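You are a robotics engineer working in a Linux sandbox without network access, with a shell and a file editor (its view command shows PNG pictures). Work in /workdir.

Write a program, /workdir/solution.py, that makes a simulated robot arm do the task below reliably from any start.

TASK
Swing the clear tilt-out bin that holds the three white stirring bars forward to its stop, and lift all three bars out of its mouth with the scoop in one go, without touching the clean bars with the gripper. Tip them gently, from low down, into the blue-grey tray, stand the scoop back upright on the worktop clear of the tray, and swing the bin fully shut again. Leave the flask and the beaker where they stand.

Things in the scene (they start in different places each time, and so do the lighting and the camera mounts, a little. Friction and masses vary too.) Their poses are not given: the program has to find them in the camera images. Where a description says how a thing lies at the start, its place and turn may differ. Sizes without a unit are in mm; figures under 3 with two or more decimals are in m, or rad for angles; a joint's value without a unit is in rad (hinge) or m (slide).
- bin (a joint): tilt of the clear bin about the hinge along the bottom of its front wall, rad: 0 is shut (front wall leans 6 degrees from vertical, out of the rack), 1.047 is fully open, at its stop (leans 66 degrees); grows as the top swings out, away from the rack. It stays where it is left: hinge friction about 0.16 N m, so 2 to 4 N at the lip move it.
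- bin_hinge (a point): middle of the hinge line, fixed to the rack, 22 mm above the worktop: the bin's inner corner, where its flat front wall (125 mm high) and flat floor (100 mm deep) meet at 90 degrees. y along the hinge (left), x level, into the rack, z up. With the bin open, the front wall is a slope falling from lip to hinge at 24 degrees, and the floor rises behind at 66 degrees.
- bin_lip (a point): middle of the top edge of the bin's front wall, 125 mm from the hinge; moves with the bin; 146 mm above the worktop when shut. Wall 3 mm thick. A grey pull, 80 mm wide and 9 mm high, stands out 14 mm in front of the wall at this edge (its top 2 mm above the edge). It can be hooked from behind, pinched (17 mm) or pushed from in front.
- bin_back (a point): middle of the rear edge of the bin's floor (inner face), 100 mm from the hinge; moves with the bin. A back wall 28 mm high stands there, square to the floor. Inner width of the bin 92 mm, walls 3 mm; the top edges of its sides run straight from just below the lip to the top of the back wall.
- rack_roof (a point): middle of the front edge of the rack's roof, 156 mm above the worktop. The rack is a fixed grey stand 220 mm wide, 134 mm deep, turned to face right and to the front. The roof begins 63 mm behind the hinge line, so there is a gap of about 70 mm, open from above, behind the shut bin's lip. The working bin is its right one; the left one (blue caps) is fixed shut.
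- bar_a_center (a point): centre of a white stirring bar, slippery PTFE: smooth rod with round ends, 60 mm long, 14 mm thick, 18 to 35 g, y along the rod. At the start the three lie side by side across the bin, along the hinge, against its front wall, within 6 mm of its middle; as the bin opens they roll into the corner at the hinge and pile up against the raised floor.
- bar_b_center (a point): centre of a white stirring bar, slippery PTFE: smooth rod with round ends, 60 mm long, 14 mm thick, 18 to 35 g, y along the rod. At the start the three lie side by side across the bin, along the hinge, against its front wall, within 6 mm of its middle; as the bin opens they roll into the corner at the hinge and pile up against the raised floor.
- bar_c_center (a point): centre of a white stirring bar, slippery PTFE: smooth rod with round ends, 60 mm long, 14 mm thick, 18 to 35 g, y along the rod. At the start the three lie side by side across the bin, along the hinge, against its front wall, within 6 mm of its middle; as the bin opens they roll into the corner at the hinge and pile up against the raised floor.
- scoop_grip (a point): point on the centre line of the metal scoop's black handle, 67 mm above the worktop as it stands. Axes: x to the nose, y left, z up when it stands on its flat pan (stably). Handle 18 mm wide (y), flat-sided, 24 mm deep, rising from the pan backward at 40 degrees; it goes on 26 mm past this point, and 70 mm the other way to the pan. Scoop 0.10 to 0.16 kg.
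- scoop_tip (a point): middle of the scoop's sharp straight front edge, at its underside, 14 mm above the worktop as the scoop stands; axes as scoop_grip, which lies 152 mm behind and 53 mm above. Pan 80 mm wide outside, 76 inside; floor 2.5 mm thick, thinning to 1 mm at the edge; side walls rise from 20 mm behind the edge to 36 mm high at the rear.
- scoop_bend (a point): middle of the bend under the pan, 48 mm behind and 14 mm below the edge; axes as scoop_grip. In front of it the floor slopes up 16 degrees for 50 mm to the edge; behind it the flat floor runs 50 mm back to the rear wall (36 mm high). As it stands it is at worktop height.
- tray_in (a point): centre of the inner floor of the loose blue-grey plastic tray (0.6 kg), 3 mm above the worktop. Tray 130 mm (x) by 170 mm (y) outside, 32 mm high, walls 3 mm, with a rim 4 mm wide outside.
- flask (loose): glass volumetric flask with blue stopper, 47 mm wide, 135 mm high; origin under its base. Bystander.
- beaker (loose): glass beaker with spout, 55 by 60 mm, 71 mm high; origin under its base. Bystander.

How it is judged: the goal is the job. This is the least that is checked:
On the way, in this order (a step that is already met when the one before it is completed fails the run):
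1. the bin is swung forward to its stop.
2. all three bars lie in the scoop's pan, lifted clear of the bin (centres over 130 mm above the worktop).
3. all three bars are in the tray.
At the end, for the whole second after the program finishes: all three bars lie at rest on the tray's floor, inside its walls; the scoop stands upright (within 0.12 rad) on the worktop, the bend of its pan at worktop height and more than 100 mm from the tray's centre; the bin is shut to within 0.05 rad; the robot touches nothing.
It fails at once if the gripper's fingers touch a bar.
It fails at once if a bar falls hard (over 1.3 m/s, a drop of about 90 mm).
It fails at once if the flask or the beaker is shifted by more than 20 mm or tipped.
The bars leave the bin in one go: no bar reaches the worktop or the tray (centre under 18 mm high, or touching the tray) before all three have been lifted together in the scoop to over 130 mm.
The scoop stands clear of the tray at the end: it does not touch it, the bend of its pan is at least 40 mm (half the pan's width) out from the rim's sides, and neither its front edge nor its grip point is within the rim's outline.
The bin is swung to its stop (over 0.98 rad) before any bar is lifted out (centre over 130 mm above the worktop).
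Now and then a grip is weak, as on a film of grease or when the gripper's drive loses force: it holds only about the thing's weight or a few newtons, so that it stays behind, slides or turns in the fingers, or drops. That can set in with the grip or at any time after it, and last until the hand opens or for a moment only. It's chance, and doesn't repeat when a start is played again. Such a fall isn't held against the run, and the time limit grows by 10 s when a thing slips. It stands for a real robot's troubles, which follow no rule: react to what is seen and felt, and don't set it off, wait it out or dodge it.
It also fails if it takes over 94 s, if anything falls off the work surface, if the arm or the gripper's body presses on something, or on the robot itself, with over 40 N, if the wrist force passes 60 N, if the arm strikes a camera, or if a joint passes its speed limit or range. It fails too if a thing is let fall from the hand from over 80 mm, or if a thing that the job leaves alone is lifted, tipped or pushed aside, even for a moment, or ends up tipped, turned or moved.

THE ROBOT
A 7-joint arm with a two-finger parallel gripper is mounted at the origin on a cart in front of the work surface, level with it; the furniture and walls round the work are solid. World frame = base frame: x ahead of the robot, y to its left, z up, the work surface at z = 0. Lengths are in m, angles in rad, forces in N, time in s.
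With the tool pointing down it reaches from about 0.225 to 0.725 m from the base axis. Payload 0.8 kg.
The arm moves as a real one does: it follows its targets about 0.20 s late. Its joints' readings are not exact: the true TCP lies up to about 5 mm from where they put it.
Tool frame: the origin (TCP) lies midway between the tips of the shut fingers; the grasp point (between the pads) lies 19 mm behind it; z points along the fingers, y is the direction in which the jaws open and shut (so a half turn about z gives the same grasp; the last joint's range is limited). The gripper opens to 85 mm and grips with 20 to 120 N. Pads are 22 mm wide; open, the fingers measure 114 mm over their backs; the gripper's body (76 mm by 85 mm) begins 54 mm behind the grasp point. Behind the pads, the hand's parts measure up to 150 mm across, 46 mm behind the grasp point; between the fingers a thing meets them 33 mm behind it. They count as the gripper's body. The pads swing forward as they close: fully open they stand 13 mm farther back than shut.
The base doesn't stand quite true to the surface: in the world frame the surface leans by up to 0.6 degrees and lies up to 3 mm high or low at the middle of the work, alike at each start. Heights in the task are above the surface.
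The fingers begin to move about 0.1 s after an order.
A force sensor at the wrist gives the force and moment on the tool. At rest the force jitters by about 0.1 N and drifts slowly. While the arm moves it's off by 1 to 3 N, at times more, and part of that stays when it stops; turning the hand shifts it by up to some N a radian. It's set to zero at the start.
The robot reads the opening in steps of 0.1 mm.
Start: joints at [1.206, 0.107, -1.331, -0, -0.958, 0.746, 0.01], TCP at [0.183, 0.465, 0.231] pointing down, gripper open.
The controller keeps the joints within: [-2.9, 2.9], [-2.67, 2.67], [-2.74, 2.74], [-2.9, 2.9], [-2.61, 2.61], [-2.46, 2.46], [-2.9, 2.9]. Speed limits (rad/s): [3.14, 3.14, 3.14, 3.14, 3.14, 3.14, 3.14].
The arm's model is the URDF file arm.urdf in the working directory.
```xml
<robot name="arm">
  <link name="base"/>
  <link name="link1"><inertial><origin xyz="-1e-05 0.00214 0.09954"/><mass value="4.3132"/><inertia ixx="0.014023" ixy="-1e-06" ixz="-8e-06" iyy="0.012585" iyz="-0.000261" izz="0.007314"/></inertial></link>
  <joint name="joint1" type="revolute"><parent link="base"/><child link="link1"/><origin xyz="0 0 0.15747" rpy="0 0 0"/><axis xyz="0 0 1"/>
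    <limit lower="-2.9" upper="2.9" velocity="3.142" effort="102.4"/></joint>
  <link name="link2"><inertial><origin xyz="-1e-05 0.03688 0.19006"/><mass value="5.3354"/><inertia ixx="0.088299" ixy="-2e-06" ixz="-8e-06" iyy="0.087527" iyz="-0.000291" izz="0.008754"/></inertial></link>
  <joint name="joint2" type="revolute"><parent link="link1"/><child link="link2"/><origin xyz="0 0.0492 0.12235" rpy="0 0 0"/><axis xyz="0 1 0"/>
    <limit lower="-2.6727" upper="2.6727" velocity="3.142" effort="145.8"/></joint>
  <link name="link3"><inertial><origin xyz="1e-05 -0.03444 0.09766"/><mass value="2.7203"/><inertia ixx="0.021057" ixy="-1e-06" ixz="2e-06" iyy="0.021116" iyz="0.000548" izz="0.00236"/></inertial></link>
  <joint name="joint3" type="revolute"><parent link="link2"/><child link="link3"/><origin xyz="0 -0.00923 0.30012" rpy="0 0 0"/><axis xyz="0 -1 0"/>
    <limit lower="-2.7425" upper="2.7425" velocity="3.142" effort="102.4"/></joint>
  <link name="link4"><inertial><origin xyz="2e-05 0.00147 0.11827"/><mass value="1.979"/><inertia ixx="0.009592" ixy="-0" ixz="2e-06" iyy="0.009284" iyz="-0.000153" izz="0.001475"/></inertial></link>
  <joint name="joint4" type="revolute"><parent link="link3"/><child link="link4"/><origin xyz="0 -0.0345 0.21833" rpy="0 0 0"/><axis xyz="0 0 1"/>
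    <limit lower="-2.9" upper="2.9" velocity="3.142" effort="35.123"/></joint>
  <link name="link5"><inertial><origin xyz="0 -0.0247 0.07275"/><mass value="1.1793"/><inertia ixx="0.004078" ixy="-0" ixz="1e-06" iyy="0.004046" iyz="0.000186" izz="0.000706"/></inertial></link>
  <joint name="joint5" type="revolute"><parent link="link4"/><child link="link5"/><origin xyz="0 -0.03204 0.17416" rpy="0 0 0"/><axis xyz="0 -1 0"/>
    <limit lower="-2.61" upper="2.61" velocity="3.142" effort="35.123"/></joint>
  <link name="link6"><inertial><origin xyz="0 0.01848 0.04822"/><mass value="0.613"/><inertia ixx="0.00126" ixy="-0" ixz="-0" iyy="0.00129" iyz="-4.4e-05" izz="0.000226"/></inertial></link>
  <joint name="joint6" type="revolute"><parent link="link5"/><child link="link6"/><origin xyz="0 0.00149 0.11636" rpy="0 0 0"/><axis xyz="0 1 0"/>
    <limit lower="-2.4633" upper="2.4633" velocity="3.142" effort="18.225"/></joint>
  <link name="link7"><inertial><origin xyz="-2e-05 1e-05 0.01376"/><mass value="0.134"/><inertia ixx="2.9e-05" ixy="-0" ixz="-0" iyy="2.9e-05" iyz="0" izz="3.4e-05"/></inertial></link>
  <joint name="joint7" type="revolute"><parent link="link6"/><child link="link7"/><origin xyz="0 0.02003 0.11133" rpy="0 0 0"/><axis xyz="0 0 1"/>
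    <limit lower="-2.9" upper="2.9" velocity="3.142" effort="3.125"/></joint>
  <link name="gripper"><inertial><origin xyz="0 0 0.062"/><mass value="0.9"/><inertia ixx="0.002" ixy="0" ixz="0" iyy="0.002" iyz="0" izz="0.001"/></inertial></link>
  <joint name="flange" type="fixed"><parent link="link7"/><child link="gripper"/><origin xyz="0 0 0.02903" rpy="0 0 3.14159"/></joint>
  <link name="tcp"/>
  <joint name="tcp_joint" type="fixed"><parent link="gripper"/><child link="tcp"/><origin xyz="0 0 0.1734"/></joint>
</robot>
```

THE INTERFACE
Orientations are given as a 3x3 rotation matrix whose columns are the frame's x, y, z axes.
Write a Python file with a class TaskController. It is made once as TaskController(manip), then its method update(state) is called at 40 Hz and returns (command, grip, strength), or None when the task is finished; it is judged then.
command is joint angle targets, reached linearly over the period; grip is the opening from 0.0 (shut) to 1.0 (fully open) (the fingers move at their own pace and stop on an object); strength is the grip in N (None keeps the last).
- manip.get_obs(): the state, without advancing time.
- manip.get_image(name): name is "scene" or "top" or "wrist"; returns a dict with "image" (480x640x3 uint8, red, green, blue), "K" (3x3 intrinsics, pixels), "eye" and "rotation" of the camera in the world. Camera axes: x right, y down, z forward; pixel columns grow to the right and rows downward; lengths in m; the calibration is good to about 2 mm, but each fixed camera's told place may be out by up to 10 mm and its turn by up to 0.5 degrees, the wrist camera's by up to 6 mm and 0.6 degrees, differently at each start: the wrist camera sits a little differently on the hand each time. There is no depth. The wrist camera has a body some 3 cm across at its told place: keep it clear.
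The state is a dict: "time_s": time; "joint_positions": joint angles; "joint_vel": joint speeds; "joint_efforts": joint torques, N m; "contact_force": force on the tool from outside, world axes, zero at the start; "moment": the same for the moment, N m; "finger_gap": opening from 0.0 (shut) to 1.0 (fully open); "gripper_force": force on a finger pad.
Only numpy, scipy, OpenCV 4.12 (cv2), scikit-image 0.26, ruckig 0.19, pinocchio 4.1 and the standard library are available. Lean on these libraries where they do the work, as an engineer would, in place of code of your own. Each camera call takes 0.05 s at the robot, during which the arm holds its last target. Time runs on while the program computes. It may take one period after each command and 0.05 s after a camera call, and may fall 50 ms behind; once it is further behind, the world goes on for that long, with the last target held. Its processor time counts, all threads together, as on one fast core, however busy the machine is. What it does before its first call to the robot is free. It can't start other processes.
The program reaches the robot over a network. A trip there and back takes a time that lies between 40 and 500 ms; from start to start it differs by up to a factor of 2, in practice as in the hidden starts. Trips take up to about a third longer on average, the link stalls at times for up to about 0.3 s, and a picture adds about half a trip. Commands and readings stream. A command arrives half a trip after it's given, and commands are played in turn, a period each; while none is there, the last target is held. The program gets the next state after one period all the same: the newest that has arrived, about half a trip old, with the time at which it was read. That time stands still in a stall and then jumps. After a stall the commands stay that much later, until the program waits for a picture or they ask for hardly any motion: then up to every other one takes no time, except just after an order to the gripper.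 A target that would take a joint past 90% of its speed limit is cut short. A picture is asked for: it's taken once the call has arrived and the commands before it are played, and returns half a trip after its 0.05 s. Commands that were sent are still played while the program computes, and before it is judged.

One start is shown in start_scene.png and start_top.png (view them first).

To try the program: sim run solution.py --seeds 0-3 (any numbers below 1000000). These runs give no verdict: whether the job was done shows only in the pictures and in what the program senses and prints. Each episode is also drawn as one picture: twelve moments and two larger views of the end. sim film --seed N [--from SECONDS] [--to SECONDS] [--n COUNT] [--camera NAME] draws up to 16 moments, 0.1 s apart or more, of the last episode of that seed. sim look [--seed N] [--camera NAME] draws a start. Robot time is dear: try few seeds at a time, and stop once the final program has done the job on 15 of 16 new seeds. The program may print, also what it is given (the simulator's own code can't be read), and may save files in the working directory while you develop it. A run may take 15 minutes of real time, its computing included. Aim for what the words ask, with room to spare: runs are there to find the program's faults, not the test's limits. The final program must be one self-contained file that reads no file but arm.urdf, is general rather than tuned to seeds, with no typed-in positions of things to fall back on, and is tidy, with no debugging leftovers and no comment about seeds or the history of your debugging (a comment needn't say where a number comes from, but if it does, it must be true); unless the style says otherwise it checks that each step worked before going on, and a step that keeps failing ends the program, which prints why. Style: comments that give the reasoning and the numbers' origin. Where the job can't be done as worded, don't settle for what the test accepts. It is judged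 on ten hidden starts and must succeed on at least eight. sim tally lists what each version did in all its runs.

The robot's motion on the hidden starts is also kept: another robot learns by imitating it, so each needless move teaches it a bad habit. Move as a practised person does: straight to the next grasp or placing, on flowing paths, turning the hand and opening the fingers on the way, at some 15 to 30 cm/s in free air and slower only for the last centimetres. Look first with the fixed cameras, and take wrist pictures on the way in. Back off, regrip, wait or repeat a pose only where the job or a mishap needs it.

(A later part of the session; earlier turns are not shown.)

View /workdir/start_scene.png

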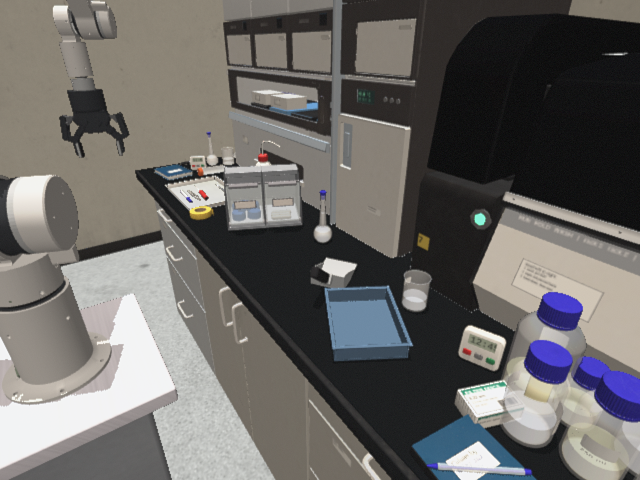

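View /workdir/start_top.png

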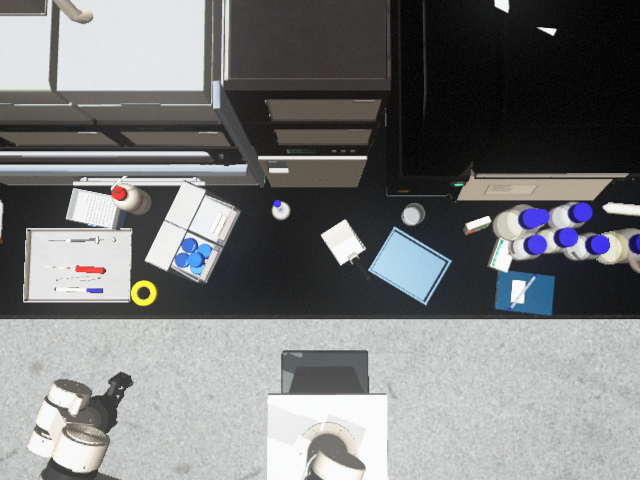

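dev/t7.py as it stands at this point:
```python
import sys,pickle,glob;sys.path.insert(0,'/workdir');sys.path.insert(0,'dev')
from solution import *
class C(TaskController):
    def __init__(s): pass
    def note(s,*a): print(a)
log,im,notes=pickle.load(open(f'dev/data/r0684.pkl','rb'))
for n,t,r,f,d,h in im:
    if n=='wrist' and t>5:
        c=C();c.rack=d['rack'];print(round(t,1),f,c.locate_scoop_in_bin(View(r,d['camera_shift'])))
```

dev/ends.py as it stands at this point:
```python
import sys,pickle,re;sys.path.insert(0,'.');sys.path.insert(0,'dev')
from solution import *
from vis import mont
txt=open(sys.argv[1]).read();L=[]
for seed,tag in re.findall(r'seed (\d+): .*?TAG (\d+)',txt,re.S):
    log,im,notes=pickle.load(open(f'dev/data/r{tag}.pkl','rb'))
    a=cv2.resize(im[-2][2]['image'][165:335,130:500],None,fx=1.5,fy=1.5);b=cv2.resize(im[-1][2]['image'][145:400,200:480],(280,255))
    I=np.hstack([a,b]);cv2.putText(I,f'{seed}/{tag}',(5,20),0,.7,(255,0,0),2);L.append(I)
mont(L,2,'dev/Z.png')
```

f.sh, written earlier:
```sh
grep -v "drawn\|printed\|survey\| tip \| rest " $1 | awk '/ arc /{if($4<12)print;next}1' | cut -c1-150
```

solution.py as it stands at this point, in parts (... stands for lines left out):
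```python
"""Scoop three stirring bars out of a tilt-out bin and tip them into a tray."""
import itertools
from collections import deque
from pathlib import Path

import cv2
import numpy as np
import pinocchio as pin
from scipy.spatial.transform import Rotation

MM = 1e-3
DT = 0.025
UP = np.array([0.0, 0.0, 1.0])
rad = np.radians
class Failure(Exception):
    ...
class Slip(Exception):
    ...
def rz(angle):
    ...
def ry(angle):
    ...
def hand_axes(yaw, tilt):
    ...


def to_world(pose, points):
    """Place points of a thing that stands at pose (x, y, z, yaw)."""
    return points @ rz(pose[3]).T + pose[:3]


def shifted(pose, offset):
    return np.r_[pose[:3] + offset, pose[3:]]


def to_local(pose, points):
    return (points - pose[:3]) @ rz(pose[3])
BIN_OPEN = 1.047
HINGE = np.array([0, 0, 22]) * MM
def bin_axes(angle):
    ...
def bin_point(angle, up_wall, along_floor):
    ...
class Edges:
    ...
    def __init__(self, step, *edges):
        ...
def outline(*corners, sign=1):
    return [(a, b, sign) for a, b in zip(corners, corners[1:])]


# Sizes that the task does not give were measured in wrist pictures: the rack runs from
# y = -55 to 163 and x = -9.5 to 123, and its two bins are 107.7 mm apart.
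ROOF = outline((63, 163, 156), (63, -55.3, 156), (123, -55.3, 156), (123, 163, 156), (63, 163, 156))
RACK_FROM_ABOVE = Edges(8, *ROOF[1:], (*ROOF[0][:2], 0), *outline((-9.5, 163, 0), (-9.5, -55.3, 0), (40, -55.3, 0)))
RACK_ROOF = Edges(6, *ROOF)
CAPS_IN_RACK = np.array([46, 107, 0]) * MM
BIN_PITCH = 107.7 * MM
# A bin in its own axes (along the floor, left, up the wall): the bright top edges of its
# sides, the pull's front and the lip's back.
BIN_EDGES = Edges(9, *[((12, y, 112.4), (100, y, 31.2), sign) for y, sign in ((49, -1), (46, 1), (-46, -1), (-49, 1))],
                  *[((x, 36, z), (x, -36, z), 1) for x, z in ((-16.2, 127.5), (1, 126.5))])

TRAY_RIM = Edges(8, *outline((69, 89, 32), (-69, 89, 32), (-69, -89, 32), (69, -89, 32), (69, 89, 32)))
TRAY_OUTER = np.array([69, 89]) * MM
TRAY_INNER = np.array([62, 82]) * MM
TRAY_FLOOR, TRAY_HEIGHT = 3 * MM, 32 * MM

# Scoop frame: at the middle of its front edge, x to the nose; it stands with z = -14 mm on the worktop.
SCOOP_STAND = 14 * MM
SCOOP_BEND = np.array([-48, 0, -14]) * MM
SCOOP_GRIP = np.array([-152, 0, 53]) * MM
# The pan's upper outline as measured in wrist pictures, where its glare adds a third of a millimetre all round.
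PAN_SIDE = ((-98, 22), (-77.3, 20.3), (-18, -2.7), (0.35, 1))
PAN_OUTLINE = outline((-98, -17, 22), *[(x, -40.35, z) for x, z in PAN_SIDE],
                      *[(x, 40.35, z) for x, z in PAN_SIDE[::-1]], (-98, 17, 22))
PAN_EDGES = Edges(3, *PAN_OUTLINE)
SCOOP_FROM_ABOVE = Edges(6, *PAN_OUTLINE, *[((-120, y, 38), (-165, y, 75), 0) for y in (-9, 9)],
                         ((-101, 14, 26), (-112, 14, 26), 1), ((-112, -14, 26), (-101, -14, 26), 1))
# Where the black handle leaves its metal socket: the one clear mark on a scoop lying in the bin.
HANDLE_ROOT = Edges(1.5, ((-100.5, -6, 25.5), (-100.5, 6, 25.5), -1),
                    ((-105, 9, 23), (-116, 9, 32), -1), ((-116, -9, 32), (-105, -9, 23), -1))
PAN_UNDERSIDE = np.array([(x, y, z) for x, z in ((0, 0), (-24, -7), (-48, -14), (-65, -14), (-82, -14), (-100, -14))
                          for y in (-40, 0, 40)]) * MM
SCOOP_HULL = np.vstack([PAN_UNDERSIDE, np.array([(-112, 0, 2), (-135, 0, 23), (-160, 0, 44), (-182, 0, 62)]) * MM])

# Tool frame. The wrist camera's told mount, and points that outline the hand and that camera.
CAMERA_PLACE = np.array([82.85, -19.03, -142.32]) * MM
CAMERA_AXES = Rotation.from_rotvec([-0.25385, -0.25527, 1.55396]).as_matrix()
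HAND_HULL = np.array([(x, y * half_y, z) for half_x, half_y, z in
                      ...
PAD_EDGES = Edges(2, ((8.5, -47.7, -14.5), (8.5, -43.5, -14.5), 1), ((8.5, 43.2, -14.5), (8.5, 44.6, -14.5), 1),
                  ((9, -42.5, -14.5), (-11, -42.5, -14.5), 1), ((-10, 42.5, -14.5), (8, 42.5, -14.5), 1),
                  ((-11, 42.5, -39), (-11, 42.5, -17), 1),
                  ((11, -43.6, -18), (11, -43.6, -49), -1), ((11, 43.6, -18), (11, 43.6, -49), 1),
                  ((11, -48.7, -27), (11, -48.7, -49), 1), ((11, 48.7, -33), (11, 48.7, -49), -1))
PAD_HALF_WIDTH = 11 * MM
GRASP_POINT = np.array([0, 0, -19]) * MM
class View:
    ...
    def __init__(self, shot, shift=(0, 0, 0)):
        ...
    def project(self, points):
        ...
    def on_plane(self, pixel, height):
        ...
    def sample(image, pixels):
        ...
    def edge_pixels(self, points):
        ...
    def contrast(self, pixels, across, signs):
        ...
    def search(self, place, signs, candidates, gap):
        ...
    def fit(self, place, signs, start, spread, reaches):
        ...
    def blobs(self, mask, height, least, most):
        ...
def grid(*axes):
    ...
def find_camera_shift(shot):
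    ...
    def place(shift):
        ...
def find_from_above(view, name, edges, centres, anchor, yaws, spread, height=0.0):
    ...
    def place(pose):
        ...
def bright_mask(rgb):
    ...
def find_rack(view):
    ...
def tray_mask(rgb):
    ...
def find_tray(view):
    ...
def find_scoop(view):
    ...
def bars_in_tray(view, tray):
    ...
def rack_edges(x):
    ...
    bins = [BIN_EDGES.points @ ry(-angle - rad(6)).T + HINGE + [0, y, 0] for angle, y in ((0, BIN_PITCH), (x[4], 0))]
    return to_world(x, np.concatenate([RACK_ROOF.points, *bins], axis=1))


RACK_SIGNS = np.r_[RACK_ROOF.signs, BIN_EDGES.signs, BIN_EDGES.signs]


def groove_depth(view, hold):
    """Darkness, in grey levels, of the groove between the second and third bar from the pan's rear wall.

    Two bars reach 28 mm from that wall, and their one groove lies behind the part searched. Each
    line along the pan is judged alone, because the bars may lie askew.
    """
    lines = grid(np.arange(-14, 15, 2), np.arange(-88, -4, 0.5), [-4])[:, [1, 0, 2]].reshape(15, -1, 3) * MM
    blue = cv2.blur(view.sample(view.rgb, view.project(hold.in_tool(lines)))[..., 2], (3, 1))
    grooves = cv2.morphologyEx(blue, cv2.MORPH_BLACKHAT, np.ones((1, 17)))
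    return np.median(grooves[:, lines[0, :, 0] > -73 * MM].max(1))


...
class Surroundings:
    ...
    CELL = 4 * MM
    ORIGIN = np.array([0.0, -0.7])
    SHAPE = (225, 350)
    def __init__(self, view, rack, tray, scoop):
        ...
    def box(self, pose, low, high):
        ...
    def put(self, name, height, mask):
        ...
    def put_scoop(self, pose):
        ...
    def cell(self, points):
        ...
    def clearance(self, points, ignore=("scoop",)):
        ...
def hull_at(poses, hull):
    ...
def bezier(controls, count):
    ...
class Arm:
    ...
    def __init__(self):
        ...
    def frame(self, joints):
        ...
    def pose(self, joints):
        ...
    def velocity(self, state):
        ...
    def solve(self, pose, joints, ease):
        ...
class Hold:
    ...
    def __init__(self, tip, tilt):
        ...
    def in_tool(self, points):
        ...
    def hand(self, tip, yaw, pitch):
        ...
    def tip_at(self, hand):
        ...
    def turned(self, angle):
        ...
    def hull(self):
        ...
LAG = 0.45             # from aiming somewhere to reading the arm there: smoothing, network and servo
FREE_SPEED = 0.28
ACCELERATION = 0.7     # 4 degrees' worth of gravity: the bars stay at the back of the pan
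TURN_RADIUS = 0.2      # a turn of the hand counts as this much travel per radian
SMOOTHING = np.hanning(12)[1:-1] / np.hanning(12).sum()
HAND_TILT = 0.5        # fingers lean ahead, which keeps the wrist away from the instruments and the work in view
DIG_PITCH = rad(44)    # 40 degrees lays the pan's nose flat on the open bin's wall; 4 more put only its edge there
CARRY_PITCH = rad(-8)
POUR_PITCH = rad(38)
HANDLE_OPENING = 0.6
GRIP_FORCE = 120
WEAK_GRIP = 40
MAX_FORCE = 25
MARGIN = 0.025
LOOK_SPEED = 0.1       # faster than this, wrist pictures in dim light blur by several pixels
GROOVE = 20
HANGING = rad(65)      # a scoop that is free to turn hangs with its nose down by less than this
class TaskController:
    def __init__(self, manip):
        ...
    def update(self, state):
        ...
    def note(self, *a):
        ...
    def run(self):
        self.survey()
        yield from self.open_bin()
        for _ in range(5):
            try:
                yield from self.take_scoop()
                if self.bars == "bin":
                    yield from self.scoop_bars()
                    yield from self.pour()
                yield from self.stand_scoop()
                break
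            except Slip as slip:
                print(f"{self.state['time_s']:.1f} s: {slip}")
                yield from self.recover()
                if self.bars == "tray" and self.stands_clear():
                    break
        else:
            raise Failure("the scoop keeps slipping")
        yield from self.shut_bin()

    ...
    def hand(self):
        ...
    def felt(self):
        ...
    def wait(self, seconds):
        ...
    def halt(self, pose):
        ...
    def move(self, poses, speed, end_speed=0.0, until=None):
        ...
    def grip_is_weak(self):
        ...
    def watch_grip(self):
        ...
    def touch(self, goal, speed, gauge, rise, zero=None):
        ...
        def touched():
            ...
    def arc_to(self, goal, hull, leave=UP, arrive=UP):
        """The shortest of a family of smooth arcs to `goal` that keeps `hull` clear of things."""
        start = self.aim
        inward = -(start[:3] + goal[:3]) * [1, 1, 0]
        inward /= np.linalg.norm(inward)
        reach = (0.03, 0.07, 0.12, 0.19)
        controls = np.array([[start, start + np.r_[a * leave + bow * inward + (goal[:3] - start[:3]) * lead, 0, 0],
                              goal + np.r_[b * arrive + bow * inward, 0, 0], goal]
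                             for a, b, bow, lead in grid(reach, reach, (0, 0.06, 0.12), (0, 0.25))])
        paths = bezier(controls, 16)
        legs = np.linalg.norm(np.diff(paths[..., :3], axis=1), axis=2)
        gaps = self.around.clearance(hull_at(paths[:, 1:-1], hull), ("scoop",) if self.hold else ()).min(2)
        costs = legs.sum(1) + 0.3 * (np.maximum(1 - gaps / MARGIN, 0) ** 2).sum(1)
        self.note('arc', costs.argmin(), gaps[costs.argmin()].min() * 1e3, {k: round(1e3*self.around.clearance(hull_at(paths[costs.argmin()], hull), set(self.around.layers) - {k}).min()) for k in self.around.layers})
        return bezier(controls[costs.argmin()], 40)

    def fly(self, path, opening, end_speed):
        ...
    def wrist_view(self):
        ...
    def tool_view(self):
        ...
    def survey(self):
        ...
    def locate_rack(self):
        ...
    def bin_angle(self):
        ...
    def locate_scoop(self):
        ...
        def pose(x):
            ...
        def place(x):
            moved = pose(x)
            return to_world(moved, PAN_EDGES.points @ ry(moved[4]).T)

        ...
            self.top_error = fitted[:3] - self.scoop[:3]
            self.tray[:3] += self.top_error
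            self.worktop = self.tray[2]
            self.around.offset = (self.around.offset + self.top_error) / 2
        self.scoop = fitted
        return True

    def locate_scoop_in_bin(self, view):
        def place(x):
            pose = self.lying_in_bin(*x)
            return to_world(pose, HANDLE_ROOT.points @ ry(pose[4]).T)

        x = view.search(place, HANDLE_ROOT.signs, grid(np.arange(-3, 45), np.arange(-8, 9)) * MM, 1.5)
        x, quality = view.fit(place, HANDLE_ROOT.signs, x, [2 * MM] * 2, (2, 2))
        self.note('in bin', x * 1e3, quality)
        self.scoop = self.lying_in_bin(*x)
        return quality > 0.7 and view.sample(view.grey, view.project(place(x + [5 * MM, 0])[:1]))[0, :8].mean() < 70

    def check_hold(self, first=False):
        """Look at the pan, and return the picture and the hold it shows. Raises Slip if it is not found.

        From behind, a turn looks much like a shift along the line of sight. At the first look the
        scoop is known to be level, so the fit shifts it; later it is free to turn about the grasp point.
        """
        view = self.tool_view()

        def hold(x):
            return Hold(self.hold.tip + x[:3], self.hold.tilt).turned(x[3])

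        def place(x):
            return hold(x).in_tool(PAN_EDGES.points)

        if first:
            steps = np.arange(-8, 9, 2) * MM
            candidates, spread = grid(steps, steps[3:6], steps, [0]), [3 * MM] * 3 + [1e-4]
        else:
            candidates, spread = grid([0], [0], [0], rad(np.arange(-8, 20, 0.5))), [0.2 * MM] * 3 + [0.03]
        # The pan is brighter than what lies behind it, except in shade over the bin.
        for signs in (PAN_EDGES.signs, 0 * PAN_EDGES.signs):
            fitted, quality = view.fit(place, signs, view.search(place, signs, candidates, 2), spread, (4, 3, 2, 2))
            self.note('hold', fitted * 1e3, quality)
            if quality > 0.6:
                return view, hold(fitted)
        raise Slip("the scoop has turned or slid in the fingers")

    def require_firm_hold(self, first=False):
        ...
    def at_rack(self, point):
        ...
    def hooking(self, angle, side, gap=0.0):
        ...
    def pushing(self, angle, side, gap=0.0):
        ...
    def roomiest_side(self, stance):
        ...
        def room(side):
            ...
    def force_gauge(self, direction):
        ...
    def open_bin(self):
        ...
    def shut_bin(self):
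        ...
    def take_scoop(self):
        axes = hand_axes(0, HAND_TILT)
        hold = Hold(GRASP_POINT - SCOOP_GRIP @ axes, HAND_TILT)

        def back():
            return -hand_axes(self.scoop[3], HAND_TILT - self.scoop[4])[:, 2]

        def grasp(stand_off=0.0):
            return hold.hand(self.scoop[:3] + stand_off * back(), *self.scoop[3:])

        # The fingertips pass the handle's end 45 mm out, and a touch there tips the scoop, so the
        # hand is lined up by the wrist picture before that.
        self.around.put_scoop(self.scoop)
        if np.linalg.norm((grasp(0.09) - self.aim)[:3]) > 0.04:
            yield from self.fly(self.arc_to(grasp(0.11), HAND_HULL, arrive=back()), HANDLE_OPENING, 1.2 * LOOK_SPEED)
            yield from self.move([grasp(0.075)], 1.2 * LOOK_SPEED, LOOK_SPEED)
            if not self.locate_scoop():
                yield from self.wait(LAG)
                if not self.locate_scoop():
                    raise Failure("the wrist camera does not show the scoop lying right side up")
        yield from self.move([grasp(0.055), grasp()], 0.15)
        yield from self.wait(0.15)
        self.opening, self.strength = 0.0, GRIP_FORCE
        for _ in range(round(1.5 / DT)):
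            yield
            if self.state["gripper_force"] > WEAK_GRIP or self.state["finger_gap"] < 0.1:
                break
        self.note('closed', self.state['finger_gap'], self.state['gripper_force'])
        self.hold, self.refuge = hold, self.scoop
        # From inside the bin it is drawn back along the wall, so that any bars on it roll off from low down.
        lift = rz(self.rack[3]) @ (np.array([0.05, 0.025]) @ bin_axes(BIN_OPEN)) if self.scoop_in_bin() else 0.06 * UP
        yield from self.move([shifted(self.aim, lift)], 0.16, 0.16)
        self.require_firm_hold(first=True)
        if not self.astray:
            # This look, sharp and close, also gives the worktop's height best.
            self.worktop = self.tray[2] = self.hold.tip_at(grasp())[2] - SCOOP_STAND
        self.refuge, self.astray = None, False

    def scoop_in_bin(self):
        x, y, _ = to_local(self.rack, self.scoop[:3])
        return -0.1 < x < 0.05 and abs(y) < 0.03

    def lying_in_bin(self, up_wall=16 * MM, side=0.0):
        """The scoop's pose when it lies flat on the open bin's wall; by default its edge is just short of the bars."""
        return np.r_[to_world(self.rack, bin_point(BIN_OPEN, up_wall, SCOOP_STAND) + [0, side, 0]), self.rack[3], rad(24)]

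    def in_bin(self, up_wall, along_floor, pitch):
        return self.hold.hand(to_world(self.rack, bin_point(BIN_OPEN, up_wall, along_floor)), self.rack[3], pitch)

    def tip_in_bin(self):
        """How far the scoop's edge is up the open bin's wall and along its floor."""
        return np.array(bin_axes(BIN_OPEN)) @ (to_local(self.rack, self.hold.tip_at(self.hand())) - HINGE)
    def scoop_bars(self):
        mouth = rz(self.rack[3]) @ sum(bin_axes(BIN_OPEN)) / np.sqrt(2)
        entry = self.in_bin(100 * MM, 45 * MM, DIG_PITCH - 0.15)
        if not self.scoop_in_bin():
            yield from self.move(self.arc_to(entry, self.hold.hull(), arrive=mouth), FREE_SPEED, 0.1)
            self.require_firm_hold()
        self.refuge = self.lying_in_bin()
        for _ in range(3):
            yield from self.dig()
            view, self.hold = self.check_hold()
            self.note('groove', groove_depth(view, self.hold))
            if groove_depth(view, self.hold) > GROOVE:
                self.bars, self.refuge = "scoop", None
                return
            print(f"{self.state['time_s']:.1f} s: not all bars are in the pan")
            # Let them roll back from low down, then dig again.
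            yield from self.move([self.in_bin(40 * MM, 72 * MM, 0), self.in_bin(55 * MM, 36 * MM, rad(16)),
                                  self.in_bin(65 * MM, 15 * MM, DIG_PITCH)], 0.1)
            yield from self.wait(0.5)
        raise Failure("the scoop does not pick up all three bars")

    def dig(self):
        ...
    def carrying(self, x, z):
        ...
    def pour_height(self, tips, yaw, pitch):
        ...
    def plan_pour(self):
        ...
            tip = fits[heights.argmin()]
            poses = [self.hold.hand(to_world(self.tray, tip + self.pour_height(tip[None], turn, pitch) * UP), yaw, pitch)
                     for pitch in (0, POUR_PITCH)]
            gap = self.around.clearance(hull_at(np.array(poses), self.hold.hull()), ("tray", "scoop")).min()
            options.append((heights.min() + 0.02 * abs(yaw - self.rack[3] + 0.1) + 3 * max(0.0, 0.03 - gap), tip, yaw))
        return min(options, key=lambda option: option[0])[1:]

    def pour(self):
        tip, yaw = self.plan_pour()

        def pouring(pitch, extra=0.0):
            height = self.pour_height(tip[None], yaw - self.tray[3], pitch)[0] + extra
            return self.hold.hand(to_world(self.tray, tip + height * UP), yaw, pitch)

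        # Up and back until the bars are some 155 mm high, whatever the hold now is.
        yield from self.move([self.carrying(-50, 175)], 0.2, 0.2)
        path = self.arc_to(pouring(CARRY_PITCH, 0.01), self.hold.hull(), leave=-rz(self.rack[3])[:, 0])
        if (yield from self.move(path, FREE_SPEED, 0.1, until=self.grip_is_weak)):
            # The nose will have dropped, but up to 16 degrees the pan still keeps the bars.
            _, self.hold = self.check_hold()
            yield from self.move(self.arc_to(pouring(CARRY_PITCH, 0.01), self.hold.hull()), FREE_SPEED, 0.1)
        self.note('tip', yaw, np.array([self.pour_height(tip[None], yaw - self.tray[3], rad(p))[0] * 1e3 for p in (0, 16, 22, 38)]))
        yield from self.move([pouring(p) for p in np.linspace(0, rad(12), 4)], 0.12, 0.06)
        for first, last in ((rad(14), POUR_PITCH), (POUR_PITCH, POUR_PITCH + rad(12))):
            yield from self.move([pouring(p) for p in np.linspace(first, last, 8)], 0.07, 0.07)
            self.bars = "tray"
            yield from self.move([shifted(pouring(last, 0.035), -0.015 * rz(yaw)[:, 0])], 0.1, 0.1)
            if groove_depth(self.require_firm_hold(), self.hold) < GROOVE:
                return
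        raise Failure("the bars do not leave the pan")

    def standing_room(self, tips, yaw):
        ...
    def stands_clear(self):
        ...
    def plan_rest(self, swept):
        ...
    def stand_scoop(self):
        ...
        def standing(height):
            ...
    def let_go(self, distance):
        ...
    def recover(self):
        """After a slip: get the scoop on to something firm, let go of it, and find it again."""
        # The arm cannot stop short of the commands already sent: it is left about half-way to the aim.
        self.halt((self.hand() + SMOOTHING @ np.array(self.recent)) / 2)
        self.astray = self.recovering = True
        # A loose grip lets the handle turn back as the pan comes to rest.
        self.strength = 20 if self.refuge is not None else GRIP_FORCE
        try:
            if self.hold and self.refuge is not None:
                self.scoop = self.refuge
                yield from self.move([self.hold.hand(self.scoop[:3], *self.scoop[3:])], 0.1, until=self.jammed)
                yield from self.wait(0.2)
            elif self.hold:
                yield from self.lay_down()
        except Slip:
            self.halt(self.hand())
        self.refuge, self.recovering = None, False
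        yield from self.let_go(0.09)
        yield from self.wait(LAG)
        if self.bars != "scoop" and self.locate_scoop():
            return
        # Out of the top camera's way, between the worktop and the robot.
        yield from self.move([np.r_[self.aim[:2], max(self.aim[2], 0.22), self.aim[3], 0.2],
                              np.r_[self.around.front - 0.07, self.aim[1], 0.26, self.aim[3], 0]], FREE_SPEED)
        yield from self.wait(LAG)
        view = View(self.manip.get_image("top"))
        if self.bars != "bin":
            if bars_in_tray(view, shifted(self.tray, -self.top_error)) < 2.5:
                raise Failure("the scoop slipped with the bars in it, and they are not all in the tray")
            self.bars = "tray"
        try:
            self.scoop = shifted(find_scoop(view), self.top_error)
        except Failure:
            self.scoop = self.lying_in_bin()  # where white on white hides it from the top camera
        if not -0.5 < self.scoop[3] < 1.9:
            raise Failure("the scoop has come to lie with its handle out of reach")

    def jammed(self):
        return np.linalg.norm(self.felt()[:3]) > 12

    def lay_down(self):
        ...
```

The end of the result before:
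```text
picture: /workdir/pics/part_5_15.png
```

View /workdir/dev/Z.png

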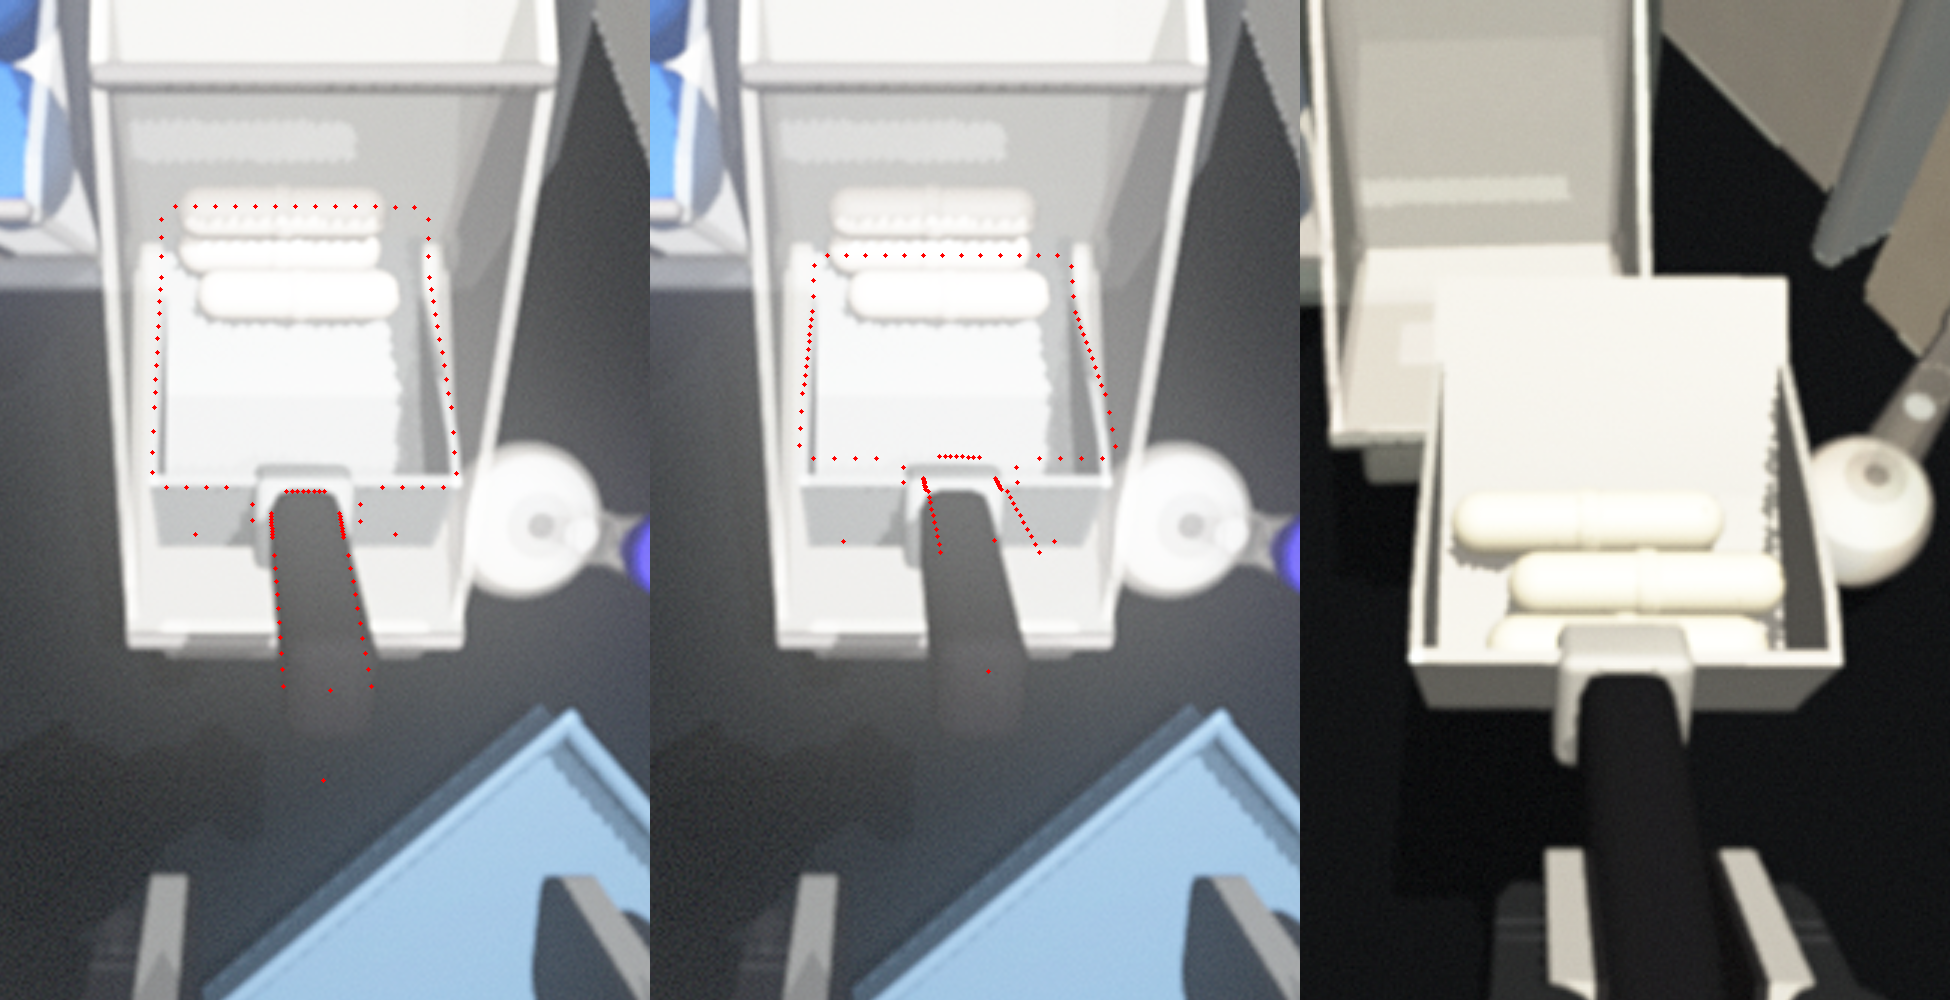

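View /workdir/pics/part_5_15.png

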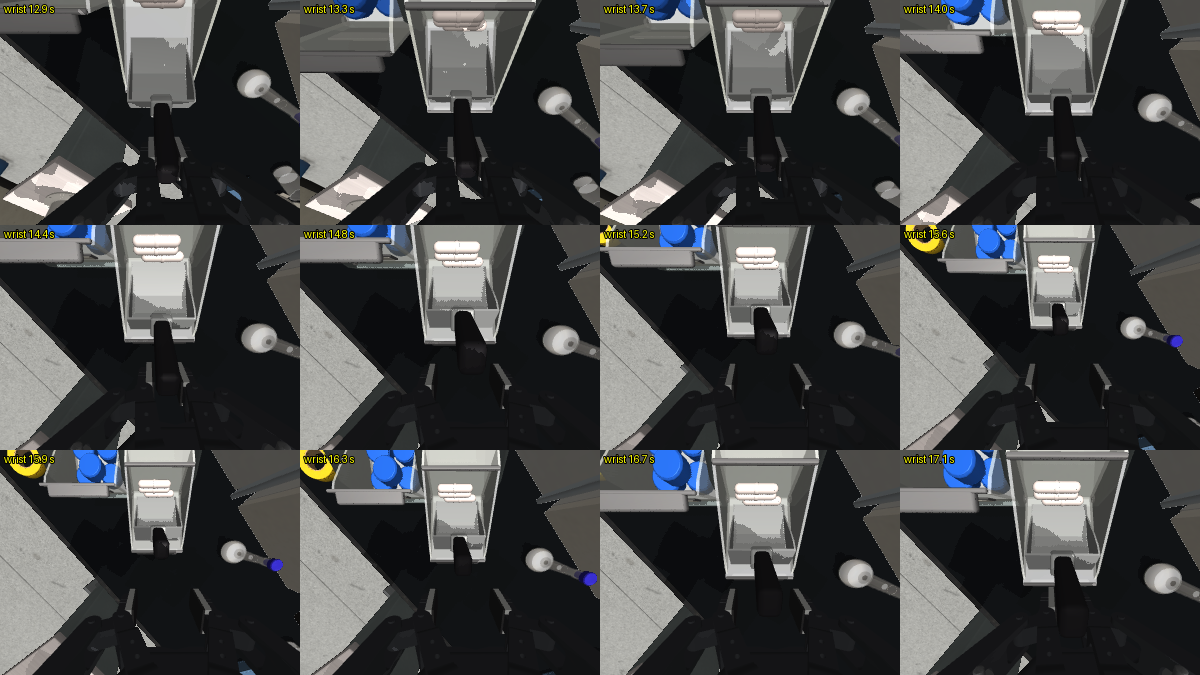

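```bash
cd /workdir; python3 - <<'E'
s=open('solution.py').read()
def rep(a,b,n=1):
    global s
    assert a in s,a
    s=s.replace(a,b)
def block(a,b,new):
    global s
    i=s.index(a);j=s.index(b,i) if b else len(s);s=s[:i]+new+s[j:]
block("# Where the black handle leaves","PAN_UNDERSIDE = ",'''# The clear marks on a scoop lying in the bin: where the black handle leaves its metal socket,
# and the rear wall's top and bottom, whose spacing shows the pitch.
SCOOP_REAR = Edges(2, ((-100.5, -6, 25.5), (-100.5, 6, 25.5), -1),
                   ((-105, 9, 23), (-116, 9, 32), -1), ((-116, -9, 32), (-105, -9, 23), -1),
                   *[((-98, y + 14, z), (-98, y, z), sign) for y in (-35, 21) for z, sign in ((22, 1), (-14, 0))])
''')
block("    def locate_scoop_in_bin","    def check_hold",'''    def locate_scoop_in_bin(self, view):
        def place(x):
            pose = self.lying_in_bin(*x)
            return to_world(pose, SCOOP_REAR.points @ ry(pose[4]).T)

        candidates = grid(np.arange(0, 45) * MM, np.arange(-6, 7, 2) * MM, rad(np.arange(24, 41, 2)))
        x = view.search(place, SCOOP_REAR.signs, candidates, 1.5)
        x, quality = view.fit(place, SCOOP_REAR.signs, x, [2 * MM, 2 * MM, 0.03], (2, 2))
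        pixels, normals = view.edge_pixels(place(x))
        handle = np.median(view.contrast(pixels, 2 * normals, SCOOP_REAR.signs)[SCOOP_REAR.signs < 0])
        self.note('in bin', x * 1e3, quality, handle)
        self.scoop = self.lying_in_bin(*x)
        return quality > 0.6 and handle > 30

''')
block("    def lying_in_bin","    def in_bin",'''    def lying_in_bin(self, up_wall=16 * MM, side=0.0, pitch=rad(24)):
        """The scoop's pose with its bend on the open bin's wall; by default flat, its edge just short of the bars.

        Bars on its nose can rock it forward to 40 degrees.
        """
        rise = -bin_axes(BIN_OPEN)[1] @ ry(pitch) @ SCOOP_BEND
        return np.r_[to_world(self.rack, bin_point(BIN_OPEN, up_wall, rise) + [0, side, 0]), self.rack[3], pitch]

''')
rep('''        yield from self.move([grasp(0.055), grasp()], 0.15)
''','''        if not self.astray:
            yield from self.move([grasp(0.055), grasp()], 0.15)
        elif (yield from self.move([grasp(0.055), grasp()], 0.06, until=self.jammed)):
            raise Slip("the handle is not where it was seen")
''')
rep("[:3]) > 12","[:3]) > 10")
rep('''        for signs in (PAN_EDGES.signs, 0 * PAN_EDGES.signs):
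            fitted, quality = view.fit(place, signs, view.search(place, signs, candidates, 2), spread, (4, 3, 2, 2))
''','''        # The last try lets it have slid in the fingers as well.
        for signs, freedom in ((PAN_EDGES.signs, spread), (0 * PAN_EDGES.signs, spread), (PAN_EDGES.signs, [3 * MM] * 3 + [0.03])):
            fitted, quality = view.fit(place, signs, view.search(place, signs, candidates, 2), freedom, (6, 4, 3, 2, 2))
''')
rep("def groove_depth(view, hold):","def groove_depth(view, place):")
rep("view.project(hold.in_tool(lines))","view.project(place(lines))")
s=s.replace("groove_depth(view, self.hold)","groove_depth(view, self.hold.in_tool)").replace("groove_depth(self.require_firm_hold(), self.hold)","groove_depth(self.require_firm_hold(), self.hold.in_tool)")
rep('''        if self.bars != "scoop" and self.locate_scoop():
            return
''','''        if self.locate_scoop() and (self.bars != "scoop" or groove_depth(self.wrist_view(), partial(on_scoop, self.scoop)) > GROOVE):
            return
''')
rep("from pathlib","from functools import partial\nfrom pathlib")
rep("def shifted(",'''def on_scoop(pose, points):
    """Place points of the scoop at pose (x, y, z, yaw, nose-down pitch)."""
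    return to_world(pose, points @ ry(pose[4]).T)


def shifted(''')
rep('''            pose = self.lying_in_bin(*x)
            return to_world(pose, SCOOP_REAR.points @ ry(pose[4]).T)
''','''            return on_scoop(self.lying_in_bin(*x), SCOOP_REAR.points)
''')
rep('''            moved = pose(x)
            return to_world(moved, PAN_EDGES.points @ ry(moved[4]).T)
''','''            return on_scoop(pose(x), PAN_EDGES.points)
''')
rep('''        except Failure:
            self.scoop = self.lying_in_bin()  # where white on white hides it from the top camera
''','''        except Failure:
            self.scoop = self.lying_in_bin()  # where white on white hides it from the top camera
        if self.scoop_in_bin():
            self.scoop = self.lying_in_bin()
''')
rep('''        x, y, _ = to_local(self.rack, self.scoop[:3])
        return -0.1 < x < 0.05 and abs(y) < 0.03''','''        x, y, _ = to_local(self.rack, on_scoop(self.scoop, SCOOP_BEND))
        return -0.12 < x < 0.05 and abs(y) < 0.04''')
rep('''        # Up and back until the bars are some 155 mm high, whatever the hold now is.
        yield from self.move([self.carrying(-50, 175)], 0.2, 0.2)
''','')
rep('''                self.bars, self.refuge = "scoop", None
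''','''                self.bars, self.refuge = "scoop", None
                yield from self.move([self.carrying(-50, 175)], 0.2, 0.2)  # the bars are now some 155 mm high
''')
rep("leave=-rz(self.rack[3])[:, 0])","leave=leave)")
rep("def pour(self):","def pour(self, leave):")
rep('''                    yield from self.pour()
''','''                    yield from self.pour(leave=-rz(self.rack[3])[:, 0])
                elif self.bars == "scoop":
                    yield from self.pour(leave=UP)
''')
rep("costs = legs.sum(1) + 0.3 * (np.maximum(1 - gaps / MARGIN, 0) ** 2).sum(1)","costs = legs.sum(1) + 5 * (np.maximum(1 - gaps / MARGIN, 0) ** 2 * (legs[:, 1:] + legs[:, :-1])).sum(1)")
open('solution.py','w').write(s)
E
sed -i "s/^log,im,notes=.*/log,im,notes=pickle.load(open(f'dev\/data\/r{sys.argv[1]}.pkl','rb'))/; s/t>5/t>18/" dev/t7.py; python3 dev/t7.py 8975
cat > dev/emu.json <<'E'
{"8975":["corner",1.3,99,0.215],"0684":["wall",0.5,99,0.211],"4638":["corner",2.2,99,0.212],"8938":["groove",0.8,0.04,0.22]}
E
sim run dev/log.py --seeds 9,15,18,17 > dev/o1.txt; sh dev/f.sh dev/o1.txt;  python3 dev/ends.py dev/o1.txt
```

View /workdir/dev/Z.png

```text
('in bin', array([-2.17933804e-01,  5.98213126e-01,  5.26653588e+02]), np.float64(1.0), np.float64(131.26915740966797))
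19.3 locate_scoop True
seed 9: ran (38.63 s, 0.38 s of it while the program computed)
  peaks (forces smoothed over 0.04 s; joint_speed as a share of its limit): {'wrist_N': 13.25, 'joint_speed': 0.29}
    2.62 rack [ 0.604  0.259  0.     1.099 -0.   ] [-13.47   -1.48    0.308   5.984] 0.803
    5.00 open True 0.02 [ 0.538 -0.059 -0.272  0.407  2.786]
    5.00 arc 72 0.0 {'tall': 0, 'flask': 32, 'low': 49, 'tray': 90, 'rack': 61, 'bin': 0, 'scoop': 54}
    7.78 scoop [ 0.534 -0.198  0.023  0.995 -0.   ] [-5.813  6.499  9.227  8.481 -0.003] 1.0
    9.02 closed 0.196 110.677
    9.52 hold [-0.679  0.005  3.136 -0.001] 1.0
    11.39 hold [0.122 0.036 0.076 3.11 ] 0.982
    13.35 wall True [61.509  1.022]
    15.30 corner [2.586 0.973]
    16.60 EMU ['corner', 1.3, 99, 0.215]
    16.9 s: the fingers have lost their force
    19.25 in bin [  0.008   0.573 527.181] 1.0 132.722
    22.06 closed 0.196 116.897
    22.53 hold [  2.281  -0.467 -12.763  -0.001] 0.55
    22.53 hold [ 5.66  -3.207 -1.298 -0.   ] 0.55
    22.53 hold [  0.65   -0.672  -9.093 -17.259] 0.532
    22.5 s: the scoop has turned or slid in the fingers
    24.70 in bin [  3.022  -2.117 413.337] 0.708 120.504
    27.27 closed 0.193 116.93
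    27.75 hold [  3.633  -3.628 -13.944  -0.001] 0.613
    27.8 s: the scoop has turned in the fingers
    29.85 in bin [  6.643  -3.345 479.469] 0.708 112.618
    32.13 closed 0.189 68.173
    32.62 hold [-3.715 -1.439 14.541  0.001] 0.369
    32.62 hold [ 0.994  1.926  8.586 -0.   ] 0.468
    32.62 hold [-1.188 -1.245 12.104 32.342] 0.387
    32.6 s: the scoop has turned or slid in the fingers
    34.76 in bin [ 10.212  -1.951 552.172] 0.562 107.536
    Stopped at 36.8 s: the scoop has come to lie with its handle out of reach
    TAG 8975 slow ticks [(0.0, 0.13), (19.2, 0.15), (24.7, 0.14), (29.9, 0.14), (34.8, 0.14)]
seed 15: ran (70.43 s, 0.51 s of it while the program computed)
  peaks (forces smoothed over 0.04 s; joint_speed as a share of its limit): {'wrist_N': 15.48, 'joint_speed': 0.52}
    2.52 rack [ 0.584  0.282 -0.002  0.911 -0.   ] [-0.441 -5.015 -2.112 -1.561] 0.798
    4.84 open True 0.0 [1.295 0.632 1.794 0.    4.971]
    6.57 scoop [0.575 0.037 0.018 0.987 0.   ] [-4.086 -1.178  3.95   2.401  0.003] 1.0
    8.34 closed 0.196 116.926
    8.84 hold [ 0.557 -0.282  3.552  0.006] 0.991
    10.07 hold [0.216 0.083 0.01  1.597] 0.955
    12.28 wall True [61.405  1.587]
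    12.78 EMU ['wall', 0.5, 99, 0.211]
    13.1 s: the fingers have lost their force
    15.51 in bin [  8.568   0.287 699.134] 1.0 138.212
    16.63 in bin [  9.142   0.408 697.549] 1.0 142.653
    18.74 closed 0.202 65.602
    19.22 hold [ 3.104 -1.15  -7.609  0.   ] 0.441
    19.22 hold [ 0.099 -0.345  4.214 -0.004] 0.919
    21.23 wall True [61.368 -3.074]
    23.07 corner [ 3.395 -3.068]
    25.1 s: the fingers have lost their force
    27.88 in bin [  7.255   0.817 406.616] 0.958 98.563
    30.43 closed 0.202 65.955
    30.91 hold [  4.5    -0.464 -12.863  -0.001] 0.369
    30.91 hold [-4.404  2.29  -7.498  0.001] 0.613
    32.67 wall True [61.702  7.829]
    32.7 s: the scoop's edge is not where it should meet the bin's wall
    35.08 in bin [  9.381   1.508 413.971] 0.958 98.769
    37.87 closed 0.196 113.781
    38.34 hold [  4.17    0.024 -12.018  -0.001] 0.324
    38.34 hold [-2.51  -2.213 -3.829 -0.001] 0.622
    40.38 wall True [61.517  5.274]
    42.12 corner [6.921 5.171]
    44.46 hold [  0.168  -0.14    0.053 -96.259] 0.505
    44.46 hold [  0.009  -0.484   0.051 -12.719] 0.577
    44.46 hold [  3.337  -0.723  -1.631 -31.002] 0.414
    44.5 s: the scoop has turned or slid in the fingers
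    47.48 in bin [  2.474  -0.319 515.682] 1.0 147.285
    49.98 closed 0.196 116.849
    50.45 hold [  3.141  -2.788 -10.499  -0.001] 0.378
    50.45 hold [-7.952  0.546  2.113 -0.002] 0.757
    52.59 wall True [61.049 -1.173]
    54.12 corner [10.399 -1.191]
    56.47 hold [  0.004  -0.392  -0.047 -50.835] 0.541
    56.47 hold [  0.02   -0.322  -0.023 -50.684] 0.541
    56.47 hold [ 9.244 -0.857 -4.247 23.732] 0.892
    56.47 groove 64.0
    61.07 hold [0.173 0.028 0.049 7.325] 0.838
    63.41 down True [ 0.953 -0.58   1.941  0.576  1.393]
    64.21 scoop [ 0.554 -0.019  0.018  0.564  0.   ] [ 2.472 -2.56   2.929  2.001  0.006] 1.0
    67.87 shut True 0.0 [ 1.359  2.654  1.132  1.052 -7.298]
    68.58 angle -0.006 [-1.303 -0.842  1.334  0.286] 0.814
    TAG 0684 slow ticks [(0.0, 0.15), (15.5, 0.15), (16.6, 0.15), (27.9, 0.14), (35.1, 0.14), (47.5, 0.14)]
seed 18: ran (24.88 s, 0.31 s of it while the program computed)
  peaks (forces smoothed over 0.04 s; joint_speed as a share of its limit): {'wrist_N': 13.97, 'joint_speed': 0.37}
    2.30 rack [ 0.574  0.277 -0.     0.919 -0.   ] [-5.957 -3.416 -0.094 -2.051] 0.728
    4.95 open True 0.0 [ 0.85  -0.026  0.195  0.103  4.215]
    6.78 scoop [ 0.589 -0.001  0.019  0.503 -0.   ] [-6.389 -3.769  5.097  5.687 -0.   ] 1.0
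    8.04 closed 0.195 116.941
    8.54 hold [-0.386  0.35   2.395  0.003] 1.0
    9.69 hold [0.166 0.015 0.07  1.032] 0.811
    11.48 wall True [61.482  1.247]
    13.33 corner [2.245 1.147]
    15.53 EMU ['corner', 2.2, 99, 0.212]
    15.68 hold [-0.158  0.037 -0.05  18.867] 0.919
    15.68 groove 60.0
    16.04 hold [   0.023   -0.086    0.042 -111.716] 0.351
    16.04 hold [  0.002  -0.174   0.01  310.732] 0.55
    16.04 hold [   0.768    0.383    3.54  -107.075] 0.405
    16.0 s: the scoop has turned or slid in the fingers
    21.43 scoop [ 0.465  0.029  0.032  1.081 -0.3  ] [   0.    4.    0. -100. -300.] 0.0
    Stopped at 23.1 s: the scoop slipped with the bars in it, and they are not all in the tray
    TAG 4638 slow ticks [(0.0, 0.12), (16.0, 0.27), (21.4, 0.13)]
seed 17: ran (29.12 s, 0.07 s of it while the program computed)
  peaks (forces smoothed over 0.04 s; joint_speed as a share of its limit): {'wrist_N': 13.91, 'joint_speed': 0.36}
    2.51 rack [ 0.596  0.25  -0.     0.99  -0.   ] [ 8.771 -5.023 -0.039 -4.444] 0.825
    4.83 open True 0.0 [0.686 0.164 0.511 0.373 2.858]
    6.69 scoop [0.583 0.003 0.02  0.723 0.   ] [  4.278 -10.207   5.86   -0.17    0.   ] 1.0
    8.12 closed 0.202 63.579
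    8.62 hold [-0.62   0.368  3.297  0.004] 1.0
    9.82 hold [0.186 0.037 0.061 1.183] 0.982
    11.60 wall True [61.446  1.187]
    13.47 corner [2.105 1.136]
    15.82 hold [0.024 0.039 0.015 2.435] 0.955
    15.82 groove 90.0
    16.64 EMU ['groove', 0.8, 0.04, 0.22]
    16.82 hold [-0.066  0.229 -0.066 14.884] 0.829
    20.36 hold [0.051 0.163 0.05  6.186] 1.0
    22.53 down True [ 0.907 -0.229  1.346  0.672  1.401]
    23.33 scoop [0.606 0.012 0.018 0.722 0.   ] [ 1.894 -2.032  1.551 -6.333  0.002] 1.0
    26.63 shut True 0.0 [ 0.831  2.08   0.805  0.735 -6.643]
    27.36 angle -0.002 [ 0.413 -0.029 -0.083 -0.544] 0.839
    TAG 8938 slow ticks [(0.0, 0.12), (20.4, 0.05)]
4 run
```

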